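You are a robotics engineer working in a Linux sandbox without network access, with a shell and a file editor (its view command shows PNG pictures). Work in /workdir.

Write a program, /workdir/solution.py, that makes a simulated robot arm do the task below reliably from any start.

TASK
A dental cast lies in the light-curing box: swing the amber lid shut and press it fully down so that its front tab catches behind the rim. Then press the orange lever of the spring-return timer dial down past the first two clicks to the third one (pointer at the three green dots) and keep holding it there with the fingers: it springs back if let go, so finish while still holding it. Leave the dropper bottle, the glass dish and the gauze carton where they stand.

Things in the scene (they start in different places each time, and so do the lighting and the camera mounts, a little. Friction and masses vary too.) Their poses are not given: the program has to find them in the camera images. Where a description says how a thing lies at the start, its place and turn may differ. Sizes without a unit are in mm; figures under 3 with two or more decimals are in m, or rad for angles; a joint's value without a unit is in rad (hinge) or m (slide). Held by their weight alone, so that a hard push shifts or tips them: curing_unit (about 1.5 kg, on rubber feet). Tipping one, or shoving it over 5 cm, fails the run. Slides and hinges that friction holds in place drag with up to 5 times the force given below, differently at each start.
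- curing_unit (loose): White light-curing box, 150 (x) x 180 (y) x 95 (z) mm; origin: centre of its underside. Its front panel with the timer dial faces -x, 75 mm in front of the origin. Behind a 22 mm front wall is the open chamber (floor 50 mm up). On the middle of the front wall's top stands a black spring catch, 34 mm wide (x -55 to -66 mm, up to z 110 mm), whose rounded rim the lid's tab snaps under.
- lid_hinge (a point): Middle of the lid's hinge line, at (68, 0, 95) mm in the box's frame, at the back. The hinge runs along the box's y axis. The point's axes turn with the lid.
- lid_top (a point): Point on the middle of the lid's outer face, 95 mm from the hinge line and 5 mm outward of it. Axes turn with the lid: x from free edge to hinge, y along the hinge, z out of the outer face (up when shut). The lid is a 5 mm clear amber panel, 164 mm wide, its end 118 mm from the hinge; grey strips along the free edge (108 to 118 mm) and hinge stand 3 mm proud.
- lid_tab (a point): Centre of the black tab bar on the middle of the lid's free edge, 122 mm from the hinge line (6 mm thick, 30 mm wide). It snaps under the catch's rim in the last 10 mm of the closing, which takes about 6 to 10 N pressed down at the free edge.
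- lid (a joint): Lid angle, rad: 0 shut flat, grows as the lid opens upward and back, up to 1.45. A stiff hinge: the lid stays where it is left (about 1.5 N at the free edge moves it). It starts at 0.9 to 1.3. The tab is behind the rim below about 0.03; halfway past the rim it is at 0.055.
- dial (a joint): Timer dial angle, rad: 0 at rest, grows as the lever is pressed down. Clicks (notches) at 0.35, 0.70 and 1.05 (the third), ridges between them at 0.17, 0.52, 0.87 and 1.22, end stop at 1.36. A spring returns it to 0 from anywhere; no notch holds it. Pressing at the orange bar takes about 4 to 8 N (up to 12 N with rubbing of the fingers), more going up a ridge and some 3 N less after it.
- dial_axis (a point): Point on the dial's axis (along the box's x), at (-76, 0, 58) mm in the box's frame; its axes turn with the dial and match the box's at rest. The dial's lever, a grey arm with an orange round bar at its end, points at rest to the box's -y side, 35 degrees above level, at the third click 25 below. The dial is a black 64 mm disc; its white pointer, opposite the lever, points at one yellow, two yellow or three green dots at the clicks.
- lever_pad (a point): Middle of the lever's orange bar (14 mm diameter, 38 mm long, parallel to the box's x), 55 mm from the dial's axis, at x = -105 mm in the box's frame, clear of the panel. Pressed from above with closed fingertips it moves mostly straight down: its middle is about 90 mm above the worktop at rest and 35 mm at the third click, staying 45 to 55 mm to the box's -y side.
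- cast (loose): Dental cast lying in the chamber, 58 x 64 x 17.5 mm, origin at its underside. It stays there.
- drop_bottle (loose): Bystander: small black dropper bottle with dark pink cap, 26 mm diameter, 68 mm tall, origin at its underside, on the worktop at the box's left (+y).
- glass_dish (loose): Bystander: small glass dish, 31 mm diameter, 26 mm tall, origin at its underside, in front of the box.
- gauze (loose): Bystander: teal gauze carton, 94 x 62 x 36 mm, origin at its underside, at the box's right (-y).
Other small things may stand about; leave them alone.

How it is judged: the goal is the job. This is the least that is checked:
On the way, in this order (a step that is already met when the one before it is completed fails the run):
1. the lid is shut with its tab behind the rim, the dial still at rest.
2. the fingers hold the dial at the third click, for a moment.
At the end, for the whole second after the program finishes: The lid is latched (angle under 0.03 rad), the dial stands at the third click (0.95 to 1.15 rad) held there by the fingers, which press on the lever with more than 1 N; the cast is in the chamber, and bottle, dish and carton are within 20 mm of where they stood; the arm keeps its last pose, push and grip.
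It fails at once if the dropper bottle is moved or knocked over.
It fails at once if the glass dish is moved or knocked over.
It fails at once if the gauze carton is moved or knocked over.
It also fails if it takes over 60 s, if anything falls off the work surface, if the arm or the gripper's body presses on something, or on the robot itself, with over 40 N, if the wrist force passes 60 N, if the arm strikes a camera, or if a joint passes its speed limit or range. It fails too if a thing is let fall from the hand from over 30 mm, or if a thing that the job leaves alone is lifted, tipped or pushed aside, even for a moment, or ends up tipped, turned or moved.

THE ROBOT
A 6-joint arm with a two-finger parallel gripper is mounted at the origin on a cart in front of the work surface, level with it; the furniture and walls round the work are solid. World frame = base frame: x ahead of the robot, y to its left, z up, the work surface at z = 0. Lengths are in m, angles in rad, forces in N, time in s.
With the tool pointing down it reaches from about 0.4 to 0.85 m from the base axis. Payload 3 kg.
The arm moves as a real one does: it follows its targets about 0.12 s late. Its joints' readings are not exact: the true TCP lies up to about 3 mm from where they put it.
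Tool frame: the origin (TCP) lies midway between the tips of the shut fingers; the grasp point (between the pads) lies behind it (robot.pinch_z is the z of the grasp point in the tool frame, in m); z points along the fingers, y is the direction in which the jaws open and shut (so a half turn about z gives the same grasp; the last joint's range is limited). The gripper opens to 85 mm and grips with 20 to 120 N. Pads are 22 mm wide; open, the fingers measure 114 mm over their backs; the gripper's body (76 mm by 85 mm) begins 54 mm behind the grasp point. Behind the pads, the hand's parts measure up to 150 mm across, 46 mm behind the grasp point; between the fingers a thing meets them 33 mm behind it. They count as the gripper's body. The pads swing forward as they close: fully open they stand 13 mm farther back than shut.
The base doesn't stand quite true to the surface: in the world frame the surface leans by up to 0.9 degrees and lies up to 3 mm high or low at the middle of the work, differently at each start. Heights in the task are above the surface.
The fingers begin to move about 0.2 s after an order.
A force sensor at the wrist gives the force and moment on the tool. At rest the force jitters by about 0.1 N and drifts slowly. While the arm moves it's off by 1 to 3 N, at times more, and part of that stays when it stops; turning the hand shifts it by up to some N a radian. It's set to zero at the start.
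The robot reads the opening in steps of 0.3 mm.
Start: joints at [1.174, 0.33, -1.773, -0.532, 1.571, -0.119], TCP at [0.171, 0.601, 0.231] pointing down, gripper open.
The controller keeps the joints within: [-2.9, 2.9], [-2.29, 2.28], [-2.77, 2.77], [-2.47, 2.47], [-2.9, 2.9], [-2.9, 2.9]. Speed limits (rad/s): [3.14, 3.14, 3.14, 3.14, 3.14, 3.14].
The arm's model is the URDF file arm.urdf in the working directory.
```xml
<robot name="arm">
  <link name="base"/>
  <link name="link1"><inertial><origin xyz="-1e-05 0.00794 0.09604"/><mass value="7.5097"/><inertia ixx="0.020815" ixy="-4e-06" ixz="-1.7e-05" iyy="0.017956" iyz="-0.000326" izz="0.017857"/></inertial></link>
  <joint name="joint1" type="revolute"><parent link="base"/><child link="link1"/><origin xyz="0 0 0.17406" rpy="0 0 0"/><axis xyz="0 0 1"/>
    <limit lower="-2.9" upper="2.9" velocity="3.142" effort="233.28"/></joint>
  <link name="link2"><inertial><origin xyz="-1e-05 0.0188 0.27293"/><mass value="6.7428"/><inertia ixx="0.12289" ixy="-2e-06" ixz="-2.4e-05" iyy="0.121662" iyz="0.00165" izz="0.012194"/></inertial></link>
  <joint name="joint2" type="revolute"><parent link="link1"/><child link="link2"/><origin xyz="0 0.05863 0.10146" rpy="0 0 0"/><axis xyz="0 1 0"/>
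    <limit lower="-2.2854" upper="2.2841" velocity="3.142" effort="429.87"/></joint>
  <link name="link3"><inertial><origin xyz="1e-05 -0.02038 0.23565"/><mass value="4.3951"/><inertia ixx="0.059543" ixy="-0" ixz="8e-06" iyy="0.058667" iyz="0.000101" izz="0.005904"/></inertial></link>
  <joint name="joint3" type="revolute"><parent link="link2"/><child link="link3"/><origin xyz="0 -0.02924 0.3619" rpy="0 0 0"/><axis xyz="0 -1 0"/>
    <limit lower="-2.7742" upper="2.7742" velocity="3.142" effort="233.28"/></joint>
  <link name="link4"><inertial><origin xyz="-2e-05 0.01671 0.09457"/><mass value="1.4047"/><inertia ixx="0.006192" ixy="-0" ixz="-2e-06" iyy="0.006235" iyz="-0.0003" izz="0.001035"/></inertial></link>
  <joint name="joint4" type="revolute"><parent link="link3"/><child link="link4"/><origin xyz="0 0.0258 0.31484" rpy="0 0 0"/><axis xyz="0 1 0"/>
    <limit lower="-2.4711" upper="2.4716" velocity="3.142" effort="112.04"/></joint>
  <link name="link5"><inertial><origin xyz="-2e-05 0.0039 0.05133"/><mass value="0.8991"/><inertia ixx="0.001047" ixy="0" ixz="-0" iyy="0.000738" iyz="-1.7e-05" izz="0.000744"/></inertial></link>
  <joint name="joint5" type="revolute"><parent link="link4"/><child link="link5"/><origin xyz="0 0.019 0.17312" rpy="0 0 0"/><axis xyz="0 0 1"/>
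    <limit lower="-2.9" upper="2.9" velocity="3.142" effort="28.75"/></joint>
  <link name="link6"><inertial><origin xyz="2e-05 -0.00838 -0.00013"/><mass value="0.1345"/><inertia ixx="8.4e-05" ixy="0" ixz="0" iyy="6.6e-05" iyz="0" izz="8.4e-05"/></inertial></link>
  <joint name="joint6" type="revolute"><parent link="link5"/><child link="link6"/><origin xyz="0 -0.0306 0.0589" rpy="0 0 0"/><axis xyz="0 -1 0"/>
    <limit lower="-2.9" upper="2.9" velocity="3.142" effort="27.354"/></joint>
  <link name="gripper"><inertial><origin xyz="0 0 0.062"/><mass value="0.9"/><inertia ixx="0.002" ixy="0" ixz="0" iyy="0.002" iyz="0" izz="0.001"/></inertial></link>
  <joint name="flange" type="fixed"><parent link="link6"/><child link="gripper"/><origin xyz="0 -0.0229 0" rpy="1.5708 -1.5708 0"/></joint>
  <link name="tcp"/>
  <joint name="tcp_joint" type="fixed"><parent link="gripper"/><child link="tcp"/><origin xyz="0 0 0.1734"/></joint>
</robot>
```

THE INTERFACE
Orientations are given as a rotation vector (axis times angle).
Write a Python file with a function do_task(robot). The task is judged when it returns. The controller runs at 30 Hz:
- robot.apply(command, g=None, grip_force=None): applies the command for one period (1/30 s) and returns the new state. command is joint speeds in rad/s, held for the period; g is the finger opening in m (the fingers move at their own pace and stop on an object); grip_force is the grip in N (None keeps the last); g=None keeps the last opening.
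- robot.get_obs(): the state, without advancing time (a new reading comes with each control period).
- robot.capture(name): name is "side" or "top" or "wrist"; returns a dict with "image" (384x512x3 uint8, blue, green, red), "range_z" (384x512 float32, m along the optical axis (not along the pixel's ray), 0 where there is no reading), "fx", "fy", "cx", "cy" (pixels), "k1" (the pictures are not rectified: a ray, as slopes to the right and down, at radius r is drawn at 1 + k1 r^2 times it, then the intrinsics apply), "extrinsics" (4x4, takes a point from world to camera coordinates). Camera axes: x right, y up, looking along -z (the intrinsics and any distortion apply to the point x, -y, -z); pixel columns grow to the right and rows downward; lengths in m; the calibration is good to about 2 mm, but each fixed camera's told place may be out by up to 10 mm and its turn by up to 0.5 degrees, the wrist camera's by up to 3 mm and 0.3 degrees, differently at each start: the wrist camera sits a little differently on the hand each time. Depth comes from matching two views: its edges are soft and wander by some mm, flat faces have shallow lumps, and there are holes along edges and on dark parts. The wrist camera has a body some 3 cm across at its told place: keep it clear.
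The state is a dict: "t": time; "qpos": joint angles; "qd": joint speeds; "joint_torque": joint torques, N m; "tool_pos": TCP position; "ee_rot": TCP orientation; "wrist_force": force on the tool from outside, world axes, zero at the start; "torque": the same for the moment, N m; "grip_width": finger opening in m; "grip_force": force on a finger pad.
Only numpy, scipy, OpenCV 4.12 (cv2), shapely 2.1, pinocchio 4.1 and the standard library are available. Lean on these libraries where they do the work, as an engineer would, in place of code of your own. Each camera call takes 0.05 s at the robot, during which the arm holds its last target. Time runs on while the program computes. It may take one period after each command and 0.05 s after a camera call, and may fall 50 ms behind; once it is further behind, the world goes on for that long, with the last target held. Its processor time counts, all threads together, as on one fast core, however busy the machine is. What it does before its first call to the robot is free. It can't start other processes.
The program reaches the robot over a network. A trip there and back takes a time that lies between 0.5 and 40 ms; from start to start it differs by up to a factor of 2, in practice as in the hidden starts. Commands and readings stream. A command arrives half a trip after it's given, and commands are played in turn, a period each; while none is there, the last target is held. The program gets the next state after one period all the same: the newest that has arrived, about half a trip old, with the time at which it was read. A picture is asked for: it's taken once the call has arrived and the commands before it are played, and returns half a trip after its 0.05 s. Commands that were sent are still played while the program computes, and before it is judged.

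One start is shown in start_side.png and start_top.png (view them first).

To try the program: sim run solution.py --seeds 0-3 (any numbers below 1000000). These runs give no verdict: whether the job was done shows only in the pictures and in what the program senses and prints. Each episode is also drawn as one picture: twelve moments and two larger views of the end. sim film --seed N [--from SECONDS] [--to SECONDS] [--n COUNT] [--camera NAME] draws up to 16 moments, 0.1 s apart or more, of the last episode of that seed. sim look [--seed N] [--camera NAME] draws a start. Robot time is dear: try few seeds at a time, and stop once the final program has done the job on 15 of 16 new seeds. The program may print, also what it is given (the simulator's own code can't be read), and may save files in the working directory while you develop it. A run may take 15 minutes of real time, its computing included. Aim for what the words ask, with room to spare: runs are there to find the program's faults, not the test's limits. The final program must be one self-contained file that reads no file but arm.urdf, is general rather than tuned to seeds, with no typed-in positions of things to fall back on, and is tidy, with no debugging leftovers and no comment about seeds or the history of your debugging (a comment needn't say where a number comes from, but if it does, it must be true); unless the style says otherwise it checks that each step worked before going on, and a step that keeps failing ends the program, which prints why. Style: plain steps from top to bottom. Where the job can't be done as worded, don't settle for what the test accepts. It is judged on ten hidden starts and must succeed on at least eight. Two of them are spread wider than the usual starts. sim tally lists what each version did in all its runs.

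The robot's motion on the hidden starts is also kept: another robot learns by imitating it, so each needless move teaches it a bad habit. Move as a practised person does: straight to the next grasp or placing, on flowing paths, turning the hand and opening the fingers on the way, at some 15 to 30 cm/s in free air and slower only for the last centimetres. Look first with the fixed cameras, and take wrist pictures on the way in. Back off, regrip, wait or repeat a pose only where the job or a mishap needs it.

View /workdir/start_side.png

View /workdir/start_top.png

```bash
cd /workdir; ls -la; sim --help; sim run --help; sim look --help; sim film --help; nproc; python3 --version
```

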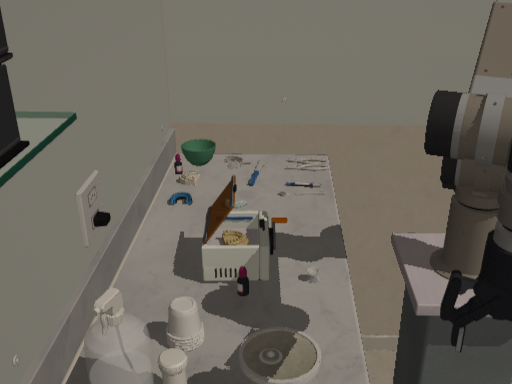

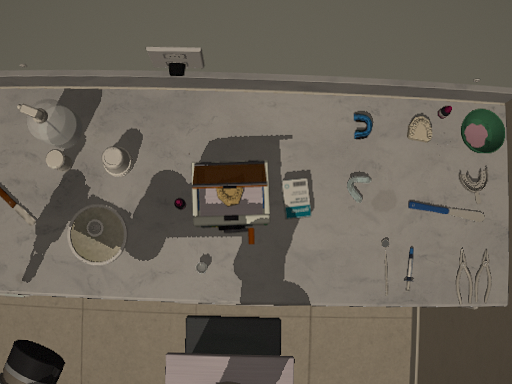

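```text
total 440
drwxr-xr-x  3 agent agent   4096 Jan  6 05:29 .
drwxr-xr-x 23 root  root    4096 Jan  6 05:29 ..
-rw-r--r--  1 agent agent   3056 Jan  1  1970 arm.urdf
drwxr-xr-x  2 agent agent   4096 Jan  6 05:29 pics
-rw-r--r--  1 agent agent 192379 Jan  1  1970 start_side.png
-rw-r--r--  1 agent agent 240509 Jan  1  1970 start_top.png
usage: sim [-h] {run,look,film,tally} ...

positional arguments:
  {run,look,film,tally}

options:
  -h, --help            show this help message and exit
usage: sim run [-h] [--seeds SEEDS] [--film] program

positional arguments:
  program

options:
  -h, --help     show this help message and exit
  --seeds SEEDS
  --film
usage: sim look [-h] [--seed SEED] [--camera CAMERA]

options:
  -h, --help       show this help message and exit
  --seed SEED
  --camera CAMERA
usage: sim film [-h] [--seed SEED] [--from START] [--to STOP] [--n N]
                [--camera CAMERA]

options:
  -h, --help       show this help message and exit
  --seed SEED
  --from START
  --to STOP
  --n N
  --camera CAMERA
4
Python 3.13.15
```

```bash
cd /workdir; ls pics; mkdir -p data; cat > grab.py <<'E'
import numpy as np, pickle, os, time
def do_task(robot):
    o=robot.get_obs(); print({k:np.round(v,3) for k,v in o.items()})
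    print([a for a in dir(robot) if not a.startswith('_')], robot.pinch_z)
    d={n:robot.capture(n) for n in ('side','top','wrist')}
    d['obs']=robot.get_obs()
    for n in ('side','top','wrist'):
        c=d[n]; print(n,{k:c[k] for k in c if k not in('image','range_z','extrinsics')}); print(np.round(np.linalg.inv(c['extrinsics']),3))
    n=len(os.listdir('data'))
    pickle.dump(d,open(f'data/g{n}_{time.time_ns()%100000}.pkl','wb'))
E
sim run grab.py --seeds 0-3; ls data pics
```

```text
seed 0: ran (1.52 s)
  peaks (forces smoothed over 0.04 s; joint_speed as a share of its limit): {'wrist_N': 0.03, 'joint_speed': 0.0}
  printed:
    {'t': np.float64(0.0), 'qpos': array([ 1.174,  0.33 , -1.773, -0.532,  1.571, -0.119]), 'qd': array([ 0.001, -0.   , -0.001, -0.001, -0.001,  0.   ]), 'joint_torque': array([-8.0000e-02, -4.9689e+01,  2.2944e+01, -5.6380e+00,  2.0000e-03,
            2.0000e-03]), 'tool_pos': array([0.171, 0.601, 0.231]), 'ee_rot': array([ 2.507e+00,  1.892e+00, -2.000e-03]), 'wrist_force': array([0., 0., 0.]), 'torque': array([-0.   , -0.001,  0.001]), 'grip_force': np.float64(0.0), 'grip_width': np.float64(0.085)}
    ['MotionError', 'apply', 'capture', 'get_obs', 'pinch_z'] -0.0187
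    side {'fx': 563.7813359113413, 'fy': 563.7813359113413, 'cx': 254.5879756895638, 'cy': 196.94399773477943, 'k1': -8.171674659708338e-05}
    [[-0.997  0.023 -0.067  0.409]
     [-0.071 -0.445  0.893  1.146]
     [-0.01   0.895  0.445  0.735]
     [ 0.     0.     0.     1.   ]]
    top {'fx': 596.5826583405851, 'fy': 596.5826583405851, 'cx': 254.16961926894945, 'cy': 198.0911955118184, 'k1': -0.22757656664117396}
    [[-0.000e+00  9.960e-01 -8.500e-02  4.070e-01]
     [-1.000e+00 -1.000e-03 -7.000e-03 -2.400e-02]
     [-7.000e-03  8.500e-02  9.960e-01  1.458e+00]
     [ 0.000e+00  0.000e+00  0.000e+00  1.000e+00]]
    wrist {'fx': 278.2193709196305, 'fy': 278.2193709196305, 'cx': 255.30417071506955, 'cy': 194.33678768039755, 'k1': -0.03631400478850467}
    [[ 0.962  0.261  0.084  0.206]
     [-0.274  0.916  0.294  0.671]
     [-0.    -0.305  0.952  0.374]
     [ 0.     0.     0.     1.   ]]
seed 1: ran (1.52 s)
  peaks (forces smoothed over 0.04 s; joint_speed as a share of its limit): {'wrist_N': 0.02, 'joint_speed': 0.0}
  printed:
    {'t': np.float64(0.0), 'qpos': array([ 1.174,  0.33 , -1.773, -0.532,  1.571, -0.119]), 'qd': array([-0.   ,  0.   , -0.002, -0.   ,  0.001,  0.001]), 'joint_torque': array([-4.7800e-01, -4.9261e+01,  2.3092e+01, -5.6490e+00, -0.0000e+00,
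            4.0000e-03]), 'tool_pos': array([0.171, 0.601, 0.231]), 'ee_rot': array([ 2.507e+00,  1.892e+00, -2.000e-03]), 'wrist_force': array([0., 0., 0.]), 'torque': array([0.011, 0.008, 0.004]), 'grip_force': np.float64(0.0), 'grip_width': np.float64(0.085)}
    ['MotionError', 'apply', 'capture', 'get_obs', 'pinch_z'] -0.0187
    side {'fx': 563.7813359113413, 'fy': 563.7813359113413, 'cx': 254.5879756895638, 'cy': 196.94399773477943, 'k1': -8.171674659708338e-05}
    [[-0.999  0.03  -0.044  0.436]
     [-0.053 -0.451  0.891  1.158]
     [ 0.007  0.892  0.452  0.746]
     [ 0.     0.     0.     1.   ]]
    top {'fx': 596.5826583405851, 'fy': 596.5826583405851, 'cx': 254.16961926894945, 'cy': 198.0911955118184, 'k1': -0.22757656664117396}
    [[-0.019  0.999 -0.049  0.419]
     [-1.    -0.019  0.005 -0.019]
     [ 0.004  0.049  0.999  1.448]
     [ 0.     0.     0.     1.   ]]
    wrist {'fx': 278.2193709196305, 'fy': 278.2193709196305, 'cx': 255.30417071506955, 'cy': 194.33678768039755, 'k1': -0.03631400478850467}
    [[ 0.962  0.26   0.084  0.206]
     [-0.274  0.916  0.294  0.671]
     [-0.    -0.305  0.952  0.374]
     [ 0.     0.     0.     1.   ]]
seed 2: ran (1.55 s)
  peaks (forces smoothed over 0.04 s; joint_speed as a share of its limit): {'wrist_N': 0.03, 'joint_speed': 0.0}
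  printed:
    {'t': np.float64(0.0), 'qpos': array([ 1.174,  0.33 , -1.773, -0.532,  1.571, -0.119]), 'qd': array([-0.   , -0.001,  0.001, -0.   ,  0.   , -0.001]), 'joint_torque': array([ 1.8000e-02, -4.9797e+01,  2.7958e+01, -5.6350e+00,  4.0000e-03,
           -3.0000e-03]), 'tool_pos': array([0.171, 0.601, 0.231]), 'ee_rot': array([ 2.507e+00,  1.892e+00, -2.000e-03]), 'wrist_force': array([0., 0., 0.]), 'torque': array([-0.   ,  0.002,  0.001]), 'grip_force': np.float64(0.0), 'grip_width': np.float64(0.085)}
    ['MotionError', 'apply', 'capture', 'get_obs', 'pinch_z'] -0.0187
    side {'fx': 563.7813359113413, 'fy': 563.7813359113413, 'cx': 254.5879756895638, 'cy': 196.94399773477943, 'k1': -8.171674659708338e-05}
    [[-0.997  0.007 -0.073  0.431]
     [-0.067 -0.462  0.884  1.147]
     [-0.028  0.887  0.461  0.753]
     [ 0.     0.     0.     1.   ]]
    top {'fx': 596.5826583405851, 'fy': 596.5826583405851, 'cx': 254.16961926894945, 'cy': 198.0911955118184, 'k1': -0.22757656664117396}
    [[-0.03   0.996 -0.087  0.387]
     [-0.999 -0.031 -0.014 -0.045]
     [-0.017  0.087  0.996  1.48 ]
     [ 0.     0.     0.     1.   ]]
    wrist {'fx': 278.2193709196305, 'fy': 278.2193709196305, 'cx': 255.30417071506955, 'cy': 194.33678768039755, 'k1': -0.03631400478850467}
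    [[ 0.962  0.261  0.084  0.207]
     [-0.274  0.916  0.294  0.671]
     [-0.    -0.305  0.952  0.374]
     [ 0.     0.     0.     1.   ]]
seed 3: ran (1.52 s)
  peaks (forces smoothed over 0.04 s; joint_speed as a share of its limit): {'wrist_N': 0.02, 'joint_speed': 0.0}
  printed:
    {'t': np.float64(0.0), 'qpos': array([ 1.174,  0.33 , -1.773, -0.532,  1.571, -0.119]), 'qd': array([-0.   ,  0.   , -0.   , -0.   , -0.001, -0.001]), 'joint_torque': array([ 5.3000e-01, -4.9770e+01,  2.7968e+01, -5.6300e+00,  1.9000e-02,
           -1.0000e-03]), 'tool_pos': array([0.171, 0.601, 0.231]), 'ee_rot': array([ 2.507e+00,  1.892e+00, -2.000e-03]), 'wrist_force': array([0., 0., 0.]), 'torque': array([-0.009,  0.001,  0.007]), 'grip_force': np.float64(0.0), 'grip_width': np.float64(0.085)}
    ['MotionError', 'apply', 'capture', 'get_obs', 'pinch_z'] -0.0187
    side {'fx': 563.7813359113413, 'fy': 563.7813359113413, 'cx': 254.5879756895638, 'cy': 196.94399773477943, 'k1': -8.171674659708338e-05}
    [[-0.995  0.052 -0.084  0.397]
     [-0.098 -0.452  0.886  1.151]
     [ 0.009  0.89   0.455  0.74 ]
     [ 0.     0.     0.     1.   ]]
    top {'fx': 596.5826583405851, 'fy': 596.5826583405851, 'cx': 254.16961926894945, 'cy': 198.0911955118184, 'k1': -0.22757656664117396}
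    [[-0.012  0.996 -0.084  0.384]
     [-1.    -0.013 -0.005 -0.037]
     [-0.006  0.084  0.996  1.471]
     [ 0.     0.     0.     1.   ]]
    wrist {'fx': 278.2193709196305, 'fy': 278.2193709196305, 'cx': 255.30417071506955, 'cy': 194.33678768039755, 'k1': -0.03631400478850467}
    [[ 0.962  0.261  0.084  0.207]
     [-0.274  0.916  0.294  0.671]
     [-0.    -0.305  0.952  0.374]
     [ 0.     0.     0.     1.   ]]
4 run
data:
g0_71437.pkl
g1_46676.pkl
g2_96306.pkl
g3_32972.pkl

pics:
```

```bash
cd /workdir; cat > view.py <<'E'
import pickle,glob,cv2,numpy as np,sys
rows=[]
for f in sorted(glob.glob('data/g*'))[:4]:
    d=pickle.load(open(f,'rb'))
    r=[]
    for n in('top','side'):
        c=d[n];im=c['image'];z=c['range_z']
        P=c['extrinsics']@np.array([.55,0,.05,1]);u=int(c['cx']+c['fx']*P[0]/-P[2]);v=int(c['cy']+c['fy']*P[1]/P[2])
        s=(slice(v-80,v+80),slice(u-90,u+90))
        r.append(cv2.resize(im[s],None,fx=2.6,fy=2.6,interpolation=cv2.INTER_CUBIC))
        zz=z[s];m=np.median(zz[zz>0]);g=np.clip((zz-m)/.4*255+170,0,255).astype('u1');g=cv2.applyColorMap(g,cv2.COLORMAP_TURBO);g[zz==0]=0
        r.append(cv2.resize(g,None,fx=2.6,fy=2.6,interpolation=cv2.INTER_NEAREST))
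    rows.append(np.hstack(r))
cv2.imwrite('v.png',np.vstack(rows))
cv2.imwrite('w.png',d['wrist']['image'])
E
python3 view.py; sim look --seed 0; sim look --seed 0 --camera foo; ls pics
```

View /workdir/v.png

View /workdir/w.png

```text
picture: /workdir/pics/look_1.png
look_1.png
refused: cameras: side, top, wrist
```

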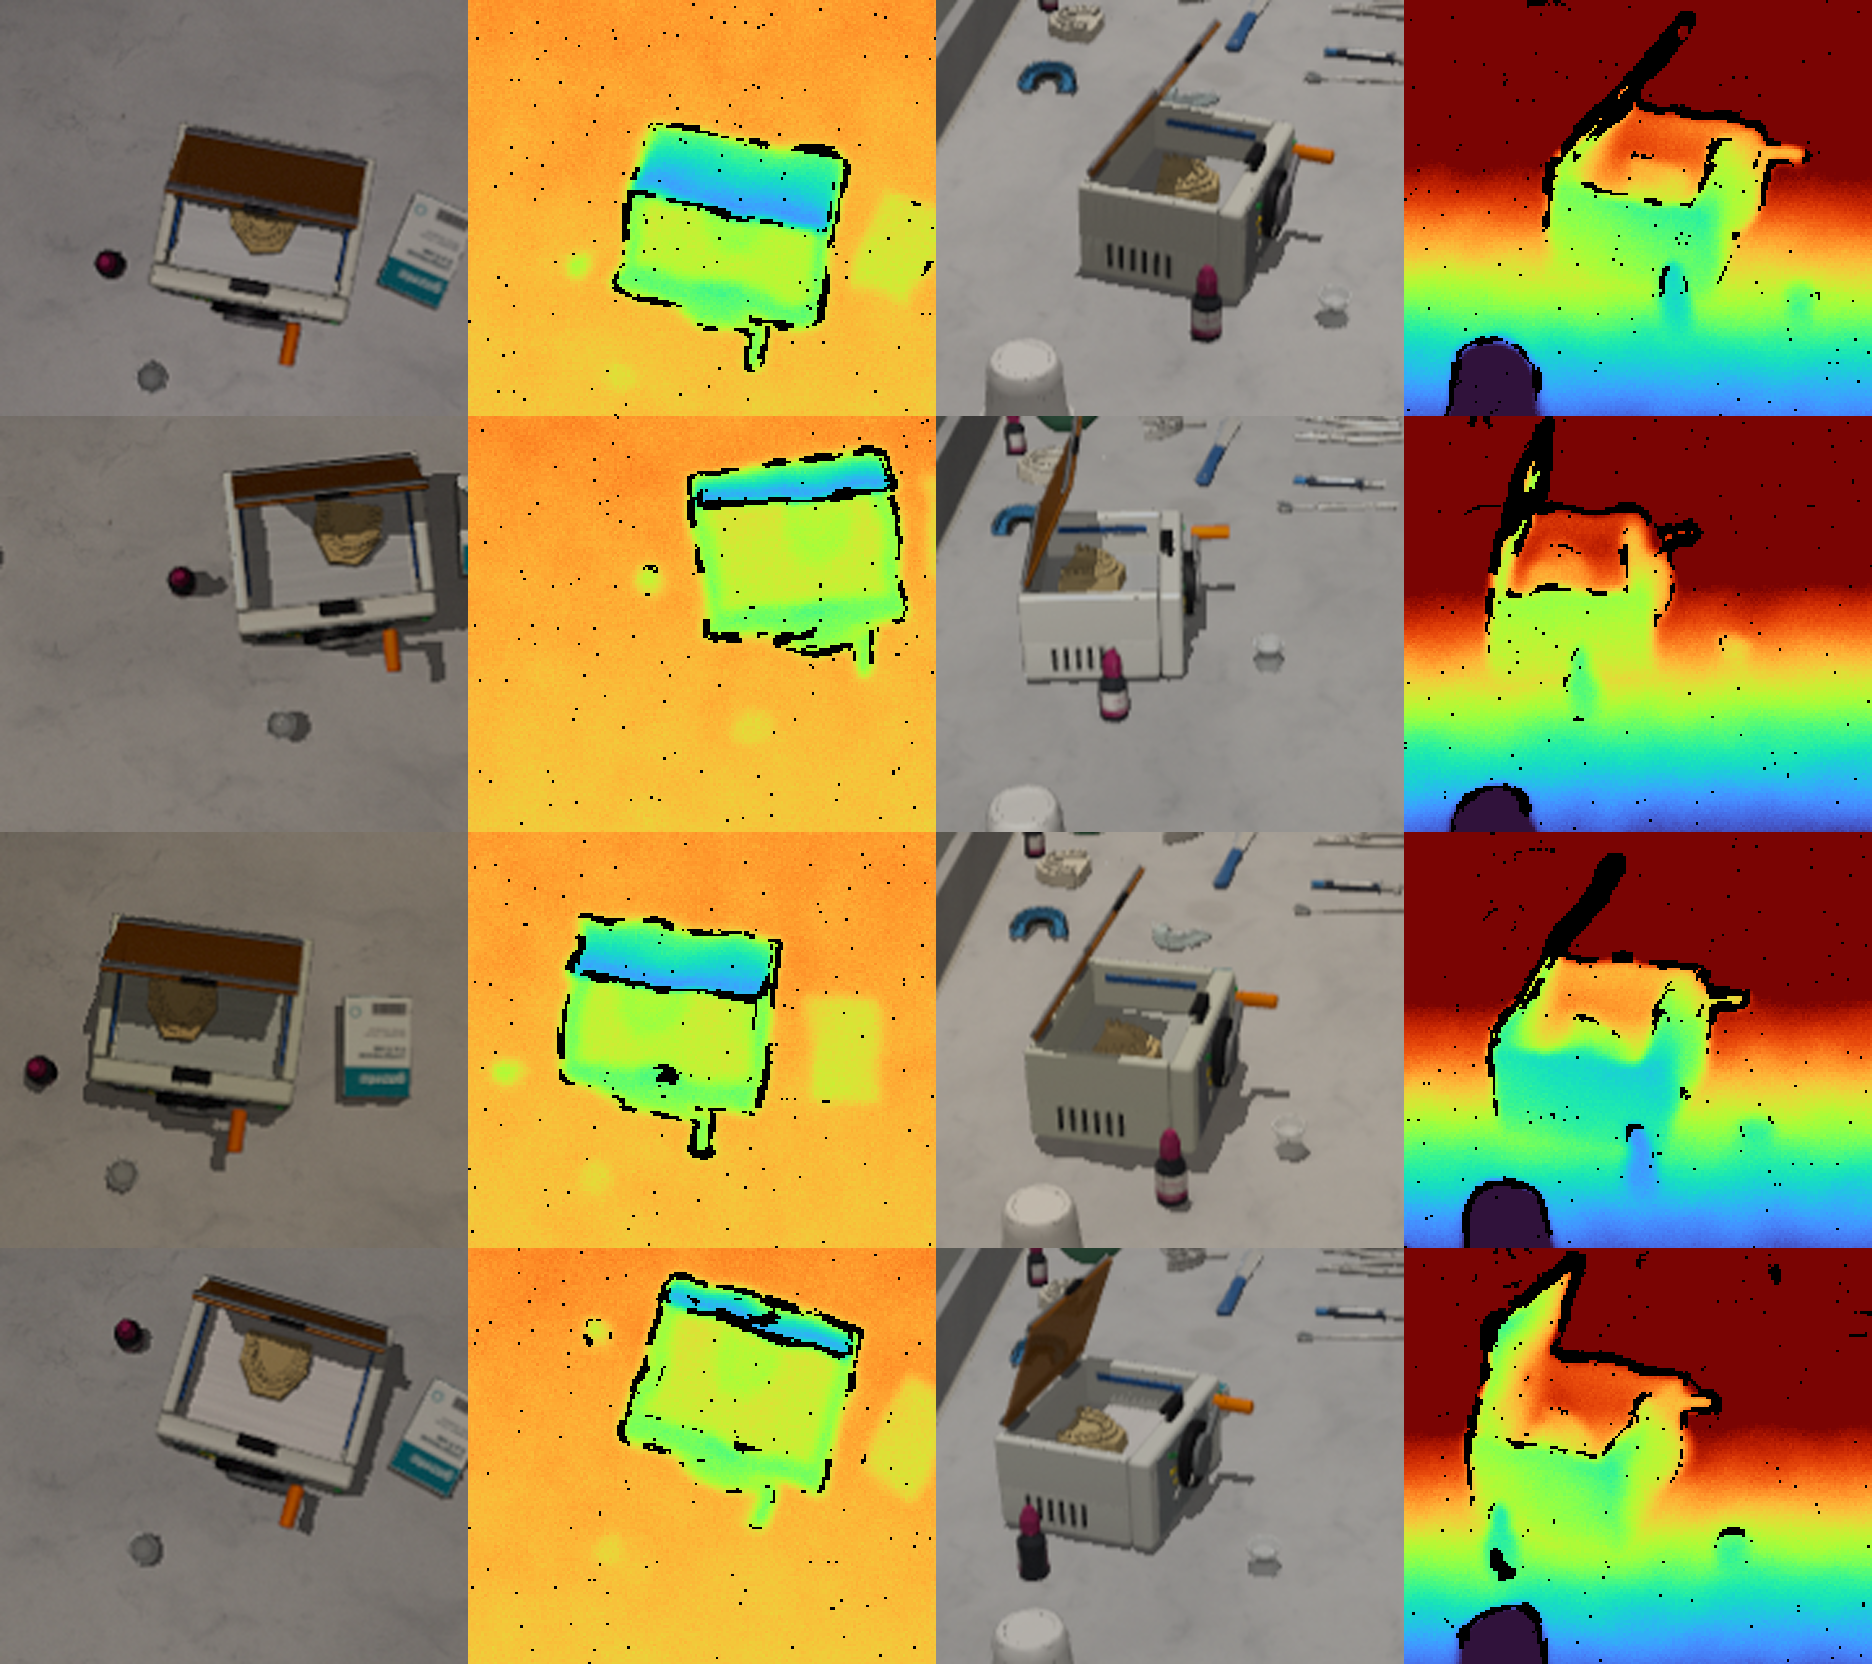

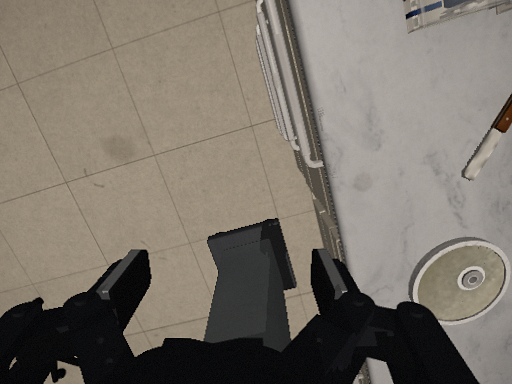

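```bash
cd /workdir; python3 -c "import matplotlib; print(matplotlib.__version__)"; cat > pc.py <<'E'
import pickle,glob,cv2,numpy as np,sys
def cloud(c):
    v,u=np.mgrid[:384,:512]
    xd=(u-c['cx'])/c['fx'];yd=(v-c['cy'])/c['fy'];x,y=xd,yd
    for _ in range(8):
        s=1+c['k1']*(x*x+y*y);x,y=xd/s,yd/s
    z=c['range_z'];P=np.stack([x*z,-y*z,-z],-1);T=np.linalg.inv(c['extrinsics'])
    return P@T[:3,:3].T+T[:3,3],z>0
if __name__=='__main__':
  d=pickle.load(open(sorted(glob.glob('data/g*'))[0],'rb'))
  A=np.full((900,1200,3),255,'u1');B=A.copy()
  for n in('side','top'):
    P,ok=cloud(d[n]);P=P[ok];col=d[n]['image'][ok]
    m=(abs(P[:,1])<.7)&(P[:,2]>-.05)
    u=(P[m,0]*1000+100).astype(int);v=(800-P[m,2]*1000).astype(int);k=(u>=0)&(u<1200)&(v>=0)&(v<900);A[v[k],u[k]]=col[m][k]
    m=(P[:,2]>.02)
    u=(600-P[m,1]*700).astype(int);v=(850-P[m,0]*700).astype(int);k=(u>=0)&(u<1200)&(v>=0)&(v<900);B[v[k],u[k]]=cv2.applyColorMap(np.clip(P[m,2][k]/.6*255,0,255).astype('u1')[:,None],cv2.COLORMAP_TURBO)[:,0]
  for x in range(0,11):cv2.line(A,(x*100+100,0),(x*100+100,900),(255,200,200));cv2.putText(A,str(x/10),(x*100+100,890),0,.5,(0,0,0))
  for z in range(0,8):cv2.line(A,(0,800-z*100),(1200,800-z*100),(255,200,200))
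  cv2.imwrite('v.png',np.vstack([A,B]))
E
python3 pc.py
```

View /workdir/v.png

View /workdir/pics/look_1.png

```text
Traceback (most recent call last):
  File "<string>", line 1, in <module>
    import matplotlib; print(matplotlib.__version__)
    ^^^^^^^^^^^^^^^^^
ModuleNotFoundError: No module named 'matplotlib'
```

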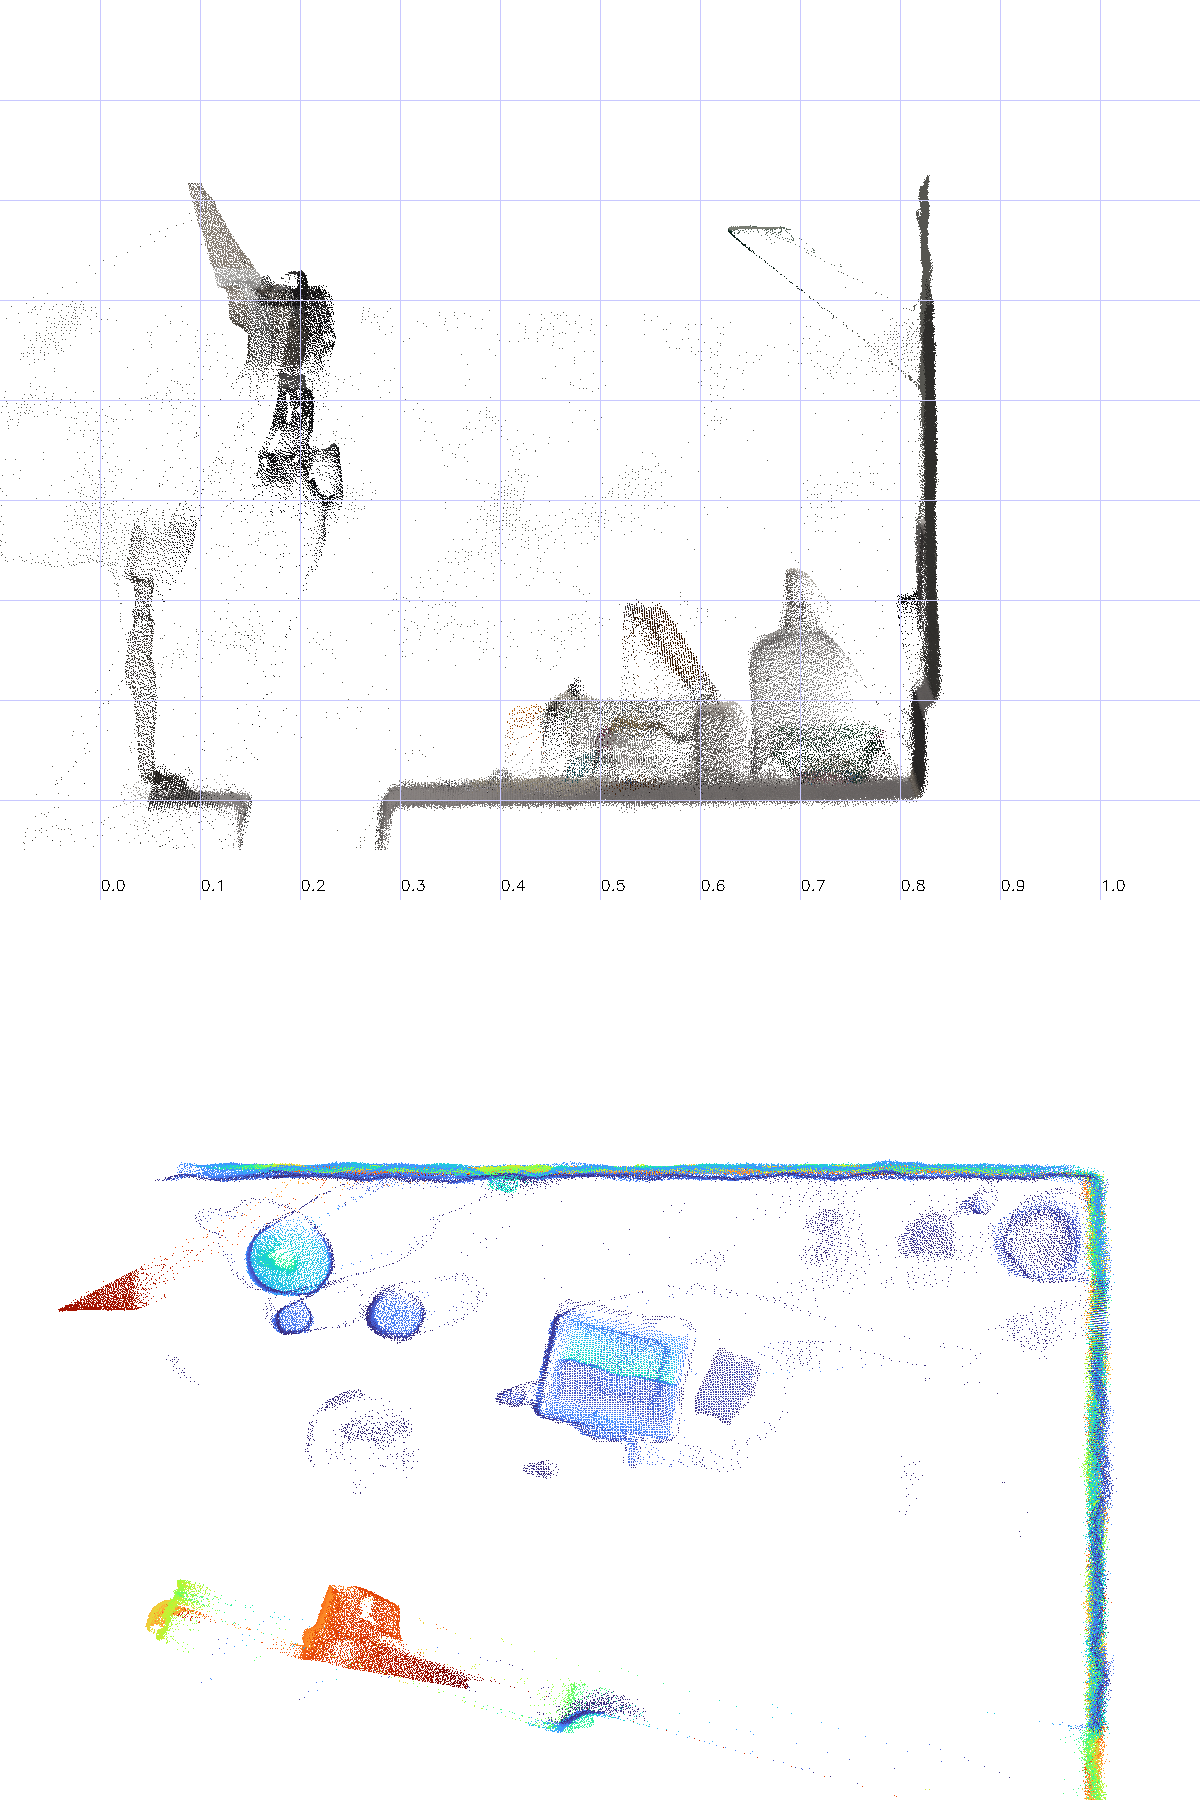

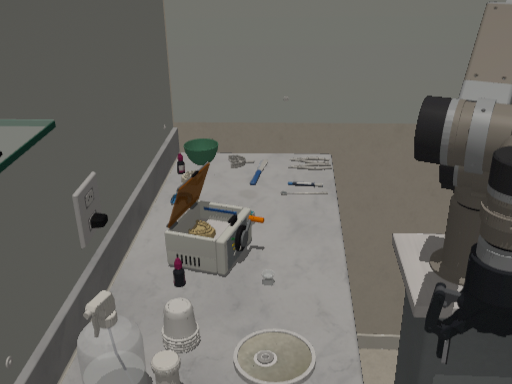

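```bash
cd /workdir; cat > per.py <<'E'
import cv2, numpy as np
from scipy.optimize import least_squares
from scipy.spatial.transform import Rotation
HINGE=np.array([.068,0,.095])
BODY=np.array([[[-.075,-.09,0],[.075,.09,.05]],
 [[-.075,-.09,0],[-.053,.09,.095]],
 [[.067,-.09,0],[.075,.09,.095]],
 [[-.075,-.09,0],[.075,-.082,.095]],
 [[-.075,.082,0],[.075,.09,.095]],
 [[-.124,-.051,.083],[-.086,-.039,.096]]])
LID=np.array([[[-.118,-.082,0],[0,.082,.005]]])
def cloud(c,step=1):
    z=c['range_z'][::step,::step]
    v,u=np.nonzero(z>0);z=z[v,u];u=u*step;v=v*step
    xd=(u-c['cx'])/c['fx'];yd=(v-c['cy'])/c['fy'];x,y=xd,yd
    for _ in range(5):
        s=1+c['k1']*(x*x+y*y);x,y=xd/s,yd/s
    T=np.linalg.inv(c['extrinsics'])
    return np.c_[x*z,-y*z,-z]@T[:3,:3].T+T[:3,3],c['image'][v,u]
def plane(P):
    A=np.c_[P[:,:2],np.ones(len(P))];k=np.zeros(3)
    for tol in(.03,.012,.006,.004):
        m=abs(A@k-P[:,2])<tol;k=np.linalg.lstsq(A[m],P[m,2],rcond=None)[0]
    return k
def sdf(p,B):
    q=abs(p[:,None]-B.mean(1))-(B[:,1]-B[:,0])/2
    return (np.linalg.norm(np.maximum(q,0),axis=2)+np.minimum(q.max(2),0)).min(1)
def frame(s,k):
    R=Rotation.from_euler('zxy',[s[2],k[1],-k[0]]).as_matrix()
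    return R,np.array([s[0],s[1],k@[s[0],s[1],1]])
def res(s,P,k):
    R,t=frame(s,k);p=(P-t)@R
    l=(p-HINGE)@Rotation.from_rotvec([0,s[3],0]).as_matrix()
    return np.minimum(sdf(p,BODY),sdf(l,LID))
def coarse(c):
    P,col=cloud(c);k=plane(P[::7])
    h=P[:,2]-P[:,:2]@k[:2]-k[2]
    m=(h>.04)&(h<.23)&(P[:,0]>.25)&(P[:,0]<1)&(abs(P[:,1])<.6)
    P,h,col=P[m],h[m],col[m]
    g=.004;ij=((P[:,:2]-[0,-.6])/g).astype(int);G=np.zeros((250,300),'u1');G[ij[:,0],ij[:,1]]=1
    G=cv2.morphologyEx(G,cv2.MORPH_CLOSE,np.ones((3,3)))
    G=cv2.morphologyEx(G,cv2.MORPH_OPEN,cv2.getStructuringElement(cv2.MORPH_ELLIPSE,(9,9)))
    n,L,st,_=cv2.connectedComponentsWithStats(G)
    print([(round(a*g*g,4)) for a in st[1:,4]])
    b=1+np.argmin(abs(st[1:,4]*g*g-.027))
    m=L[ij[:,0],ij[:,1]]==b
    (x,y),(w,d),a=cv2.minAreaRect(P[m,:2].astype('f4'))
    back=P[m&(h>.13),:2].mean(0)-[x,y]
    a=np.radians(a)+np.pi/2*np.arange(-2,2);a=a[np.argmax(np.cos(a)*back[0]+np.sin(a)*back[1])]
    s=np.array([x,y,a,1.1]);print(s.round(4),round(w,3),round(d,3))
    r=least_squares(res,s,args=(P[m][::3],k),loss='cauchy',f_scale=.003,x_scale=[1,1,10,10])
    return r.x,k,r
if __name__=='__main__':
    import pickle,glob,time
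    for f in sorted(glob.glob('data/g*')):
        d=pickle.load(open(f,'rb'));t=time.time();s,k,r=coarse(d['top']);print(s.round(4),k.round(4),r.nfev,np.median(abs(r.fun)),time.time()-t)
        P,_=cloud(d['side']);k2=plane(P[(P[:,0]>.3)&(P[:,0]<.8)][::7]);R,t=frame(s,k2);p=(P-t)@R
        m=(abs(p[:,0])<.1)&(abs(p[:,1])<.11)&(p[:,2]>.02)&(p[:,2]<.23)
        r=least_squares(res,s,args=(P[m][::3],k2),loss='cauchy',f_scale=.003,x_scale=[1,1,10,10]);print(' side',r.x.round(4),k2.round(4))
E
python3 per.py
cat > kin.py <<'E'
import pinocchio as pin,numpy as np
m=pin.buildModelFromUrdf('arm.urdf');d=m.createData();f=m.getFrameId('tcp')
def ik(q,p,yaw):
    R=pin.rpy.rpyToMatrix(np.pi,0,yaw)
    for _ in range(200):
        J=pin.computeFrameJacobian(m,d,q,f,pin.LOCAL_WORLD_ALIGNED);pin.framesForwardKinematics(m,d,q);T=d.oMf[f]
        e=np.r_[p-T.translation,pin.log3(R@T.rotation.T)];q=q+.2*np.linalg.solve(J,e)
    return q
q=np.array([1.174,0.33,-1.773,-0.532,1.571,-0.119])
for p in([.45,.3,.3],[.65,0,.28],[.72,0,.22],[.5,0,.1],[.42,-.05,.12],[.42,-.05,.04],[.36,-.05,.04],[.33,-.05,.04]):
    q=ik(q,np.array(p),0);print(p,q.round(2))
E
python3 kin.py
```

```text
[np.float64(0.0301), np.float64(0.0032), np.float64(0.0018), np.float64(0.0089)]
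[ 0.5301 -0.0211 -0.1688  1.1   ] 0.19 0.177
[ 0.5359 -0.0256 -0.226   0.9673] [ 0.0127 -0.0012 -0.0008] 16 0.00232282372009037 0.11257624626159668
 side [ 0.533  -0.0099 -0.2276  0.9275] [ 0.0177 -0.0047  0.0014]
[np.float64(0.0293), np.float64(0.0036), np.float64(0.0103)]
[ 0.6146 -0.0887 -0.0488  1.1   ] 0.194 0.183
[ 0.6173 -0.0879  0.0823  1.1541] [0.0064 0.014  0.0019] 19 0.002973275488550125 0.08060693740844727
 side [ 0.6193 -0.0822  0.1064  1.1433] [ 0.0044  0.0147 -0.0117]
[np.float64(0.0286), np.float64(0.0011), np.float64(0.0011), np.float64(0.0034), np.float64(0.012)]
[ 0.5712  0.0355 -0.1475  1.1   ] 0.191 0.17
[ 0.5752  0.0291 -0.1347  1.0064] [-0.0128  0.0051  0.0058] 29 0.0024635801266641127 0.14097189903259277
 side [ 0.5775  0.017  -0.1474  1.1329] [-0.0135 -0.0036  0.0082]
[np.float64(0.0293), np.float64(0.0032), np.float64(0.0114), np.float64(0.0009)]
[ 0.6093 -0.031  -0.2679  1.1   ] 0.194 0.174
[ 0.6133 -0.0347 -0.304   1.228 ] [-0.0015  0.0089  0.0054] 16 0.0031544158277641843 0.08224630355834961
 side [ 0.6058 -0.0296 -0.29    1.2333] [-0.0071  0.0114 -0.0042]
[0.45, 0.3, 0.3] [ 0.45  0.02 -1.9  -0.36  1.57  0.45]
[0.65, 0, 0.28] [-0.11  0.33 -1.59 -0.36  1.57 -0.11]
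[0.72, 0, 0.22] [-0.1   0.58 -1.42 -0.43  1.57 -0.1 ]
[0.5, 0, 0.1] [-0.15  0.37 -2.34 -1.14  1.57 -0.15]
[0.42, -0.05, 0.12] [-0.29  0.15 -2.56 -1.14  1.57 -0.29]
[0.42, -0.05, 0.04] [-0.29  0.56 -2.61 -1.6   1.57 -0.29]
[0.36, -0.05, 0.04] [-0.34  0.62 -2.8  -1.85  1.57 -0.34]
[0.33, -0.05, 0.04] [-0.37  0.73 -2.9  -2.06  1.57 -0.37]
```

```bash
cd /workdir; sed -i '/print/d' grab.py; sed -i "s/^    for n in ('side','top','wrist'):$//" grab.py; cat grab.py; sim run grab.py --seeds 4-15 | grep -c ran; python3 per.py | awk 'NR%4==3 || NR%4==0'
cat > wall.py <<'E'
from per import *
import pickle,glob
for f in sorted(glob.glob('data/g*')):
    d=pickle.load(open(f,'rb'))
    o=[]
    for n in('top','side'):
        P,_=cloud(d[n]);m=(P[:,0]>.75)&(abs(P[:,1])<.3)&(P[:,2]>.28)&(P[:,2]<.5);o.append(np.percentile(P[m,0],[5,50]).round(3))
    print(f,o)
E
python3 wall.py
```

```text
import numpy as np, pickle, os, time
def do_task(robot):
    d={n:robot.capture(n) for n in ('side','top','wrist')}
    d['obs']=robot.get_obs()

    n=len(os.listdir('data'))
    pickle.dump(d,open(f'data/g{n}_{time.time_ns()%100000}.pkl','wb'))
12
[ 0.5359 -0.0256 -0.226   0.9673] [ 0.0127 -0.0012 -0.0008] 16 0.00232282372009037 0.09290528297424316
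 side [ 0.533  -0.0099 -0.2276  0.9275] [ 0.0177 -0.0047  0.0014]
[0.528  0.0675 0.2047 1.2677] [-0.0064 -0.001   0.0037] 11 0.0034049476034863427 0.0633082389831543
 side [0.5236 0.0642 0.1919 1.291 ] [-0.0054 -0.0082  0.0123]
[ 0.6336 -0.0248  0.483   1.2265] [-0.0082 -0.0067  0.0083] 38 0.00325304738507487 0.15169143676757812
 side [ 0.6314 -0.0257  0.5085  1.232 ] [-0.0136 -0.0001 -0.012 ]
[ 0.5645 -0.0027 -0.1212  1.183 ] [ 0.0071 -0.0071 -0.0015] 13 0.002801957597942578 0.06665229797363281
 side [ 0.5768 -0.0177 -0.1071 12.1556] [ 0.0083 -0.0096 -0.0071]
[ 0.6363 -0.0042  0.0048  1.0394] [ 0.0156 -0.0038 -0.0009] 12 0.0030110889668851955 0.06375861167907715
 side [ 0.6357 -0.007  -0.0122  1.1238] [ 0.0076 -0.0091  0.    ]
[ 0.6473  0.0895 -0.0766  0.9447] [-0.0022  0.0057  0.0019] 25 0.002206781883336787 0.12009167671203613
 side [ 0.6352  0.0762 -0.0652 -0.3741] [-0.0161  0.0064  0.0077]
[ 0.5444  0.0801 -0.3569  1.1245] [-0.0033  0.0154  0.002 ] 19 0.0024340081120453536 0.09380483627319336
 side [ 0.5392  0.0844 -0.3815  1.1704] [-0.0014  0.009  -0.0018]
[ 0.6173 -0.0879  0.0823  1.1541] [0.0064 0.014  0.0019] 19 0.002973275488550125 0.07651662826538086
 side [ 0.6193 -0.0822  0.1064  1.1433] [ 0.0044  0.0147 -0.0117]
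[ 0.5752  0.0291 -0.1347  1.0064] [-0.0128  0.0051  0.0058] 29 0.0024635801266641127 0.13789129257202148
 side [ 0.5775  0.017  -0.1474  1.1329] [-0.0135 -0.0036  0.0082]
[ 0.6133 -0.0347 -0.304   1.228 ] [-0.0015  0.0089  0.0054] 16 0.0031544158277641843 0.08258628845214844
 side [ 0.6058 -0.0296 -0.29    1.2333] [-0.0071  0.0114 -0.0042]
[0.5054 0.1681 0.3853 0.9278] [-0.001   0.0117  0.004 ] 15 0.0023369549739965666 0.07644104957580566
 side [0.5067 0.1707 0.4101 0.9415] [0.0014 0.0145 0.0001]
[0.5644 0.0191 0.1095 1.2911] [-0.0069 -0.0018  0.011 ] 18 0.0036842299738422124 0.07969880104064941
 side [0.5622 0.036  0.1465 1.3053] [-0.0045  0.0019  0.0106]
[ 0.5823  0.0678 -0.3495  1.0408] [ 0.0149  0.013  -0.0069] 10 0.0023415925576043446 0.05607867240905762
 side [ 0.5822  0.0702 -0.3451  1.0639] [ 0.0076  0.0111 -0.0031]
[ 0.5752 -0.0746 -0.1802  1.1376] [-0.0128 -0.002   0.0034] 12 0.003188740871670164 0.06564140319824219
 side [ 0.5845 -0.0757 -0.1632  7.4337] [-0.0115 -0.0009  0.0003]
[ 0.5253 -0.0466 -0.234   0.9396] [ 0.0024 -0.0064 -0.005 ] 17 0.0020128248933449847 0.08591961860656738
 side [ 0.5467 -0.0407 -0.1417  5.7936] [ 0.0097 -0.0035 -0.003 ]
[ 0.542  -0.0507 -0.2808  1.1052] [-0.0109  0.012   0.0048] 14 0.0026199450669798993 0.07421708106994629
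 side [ 0.5396 -0.0394 -0.2965  1.192 ] [-0.0126  0.0064  0.005 ]
data/g0_71437.pkl [array([0.826, 0.83 ]), array([0.823, 0.827])]
data/g10_63138.pkl [array([0.834, 0.839]), array([0.83 , 0.834])]
data/g11_74574.pkl [array([0.845, 0.849]), array([0.844, 0.848])]
data/g12_39906.pkl [array([0.827, 0.832]), array([0.839, 0.843])]
data/g13_4828.pkl [array([0.824, 0.83 ]), array([0.834, 0.838])]
data/g14_46039.pkl [array([0.843, 0.846]), array([0.835, 0.84 ])]
data/g15_64588.pkl [array([0.832, 0.836]), array([0.825, 0.83 ])]
data/g1_46676.pkl [array([0.838, 0.842]), array([0.84 , 0.844])]
data/g2_96306.pkl [array([0.828, 0.833]), array([0.835, 0.839])]
data/g3_32972.pkl [array([0.838, 0.843]), array([0.834, 0.837])]
data/g4_31721.pkl [array([0.827, 0.831]), array([0.832, 0.835])]
data/g5_90237.pkl [array([0.835, 0.838]), array([0.831, 0.835])]
data/g6_69791.pkl [array([0.831, 0.835]), array([0.835, 0.838])]
data/g7_53667.pkl [array([0.828, 0.832]), array([0.838, 0.843])]
data/g8_23779.pkl [array([0.819, 0.823]), array([0.844, 0.849])]
data/g9_43308.pkl [array([0.836, 0.84 ]), array([0.837, 0.841])]
```

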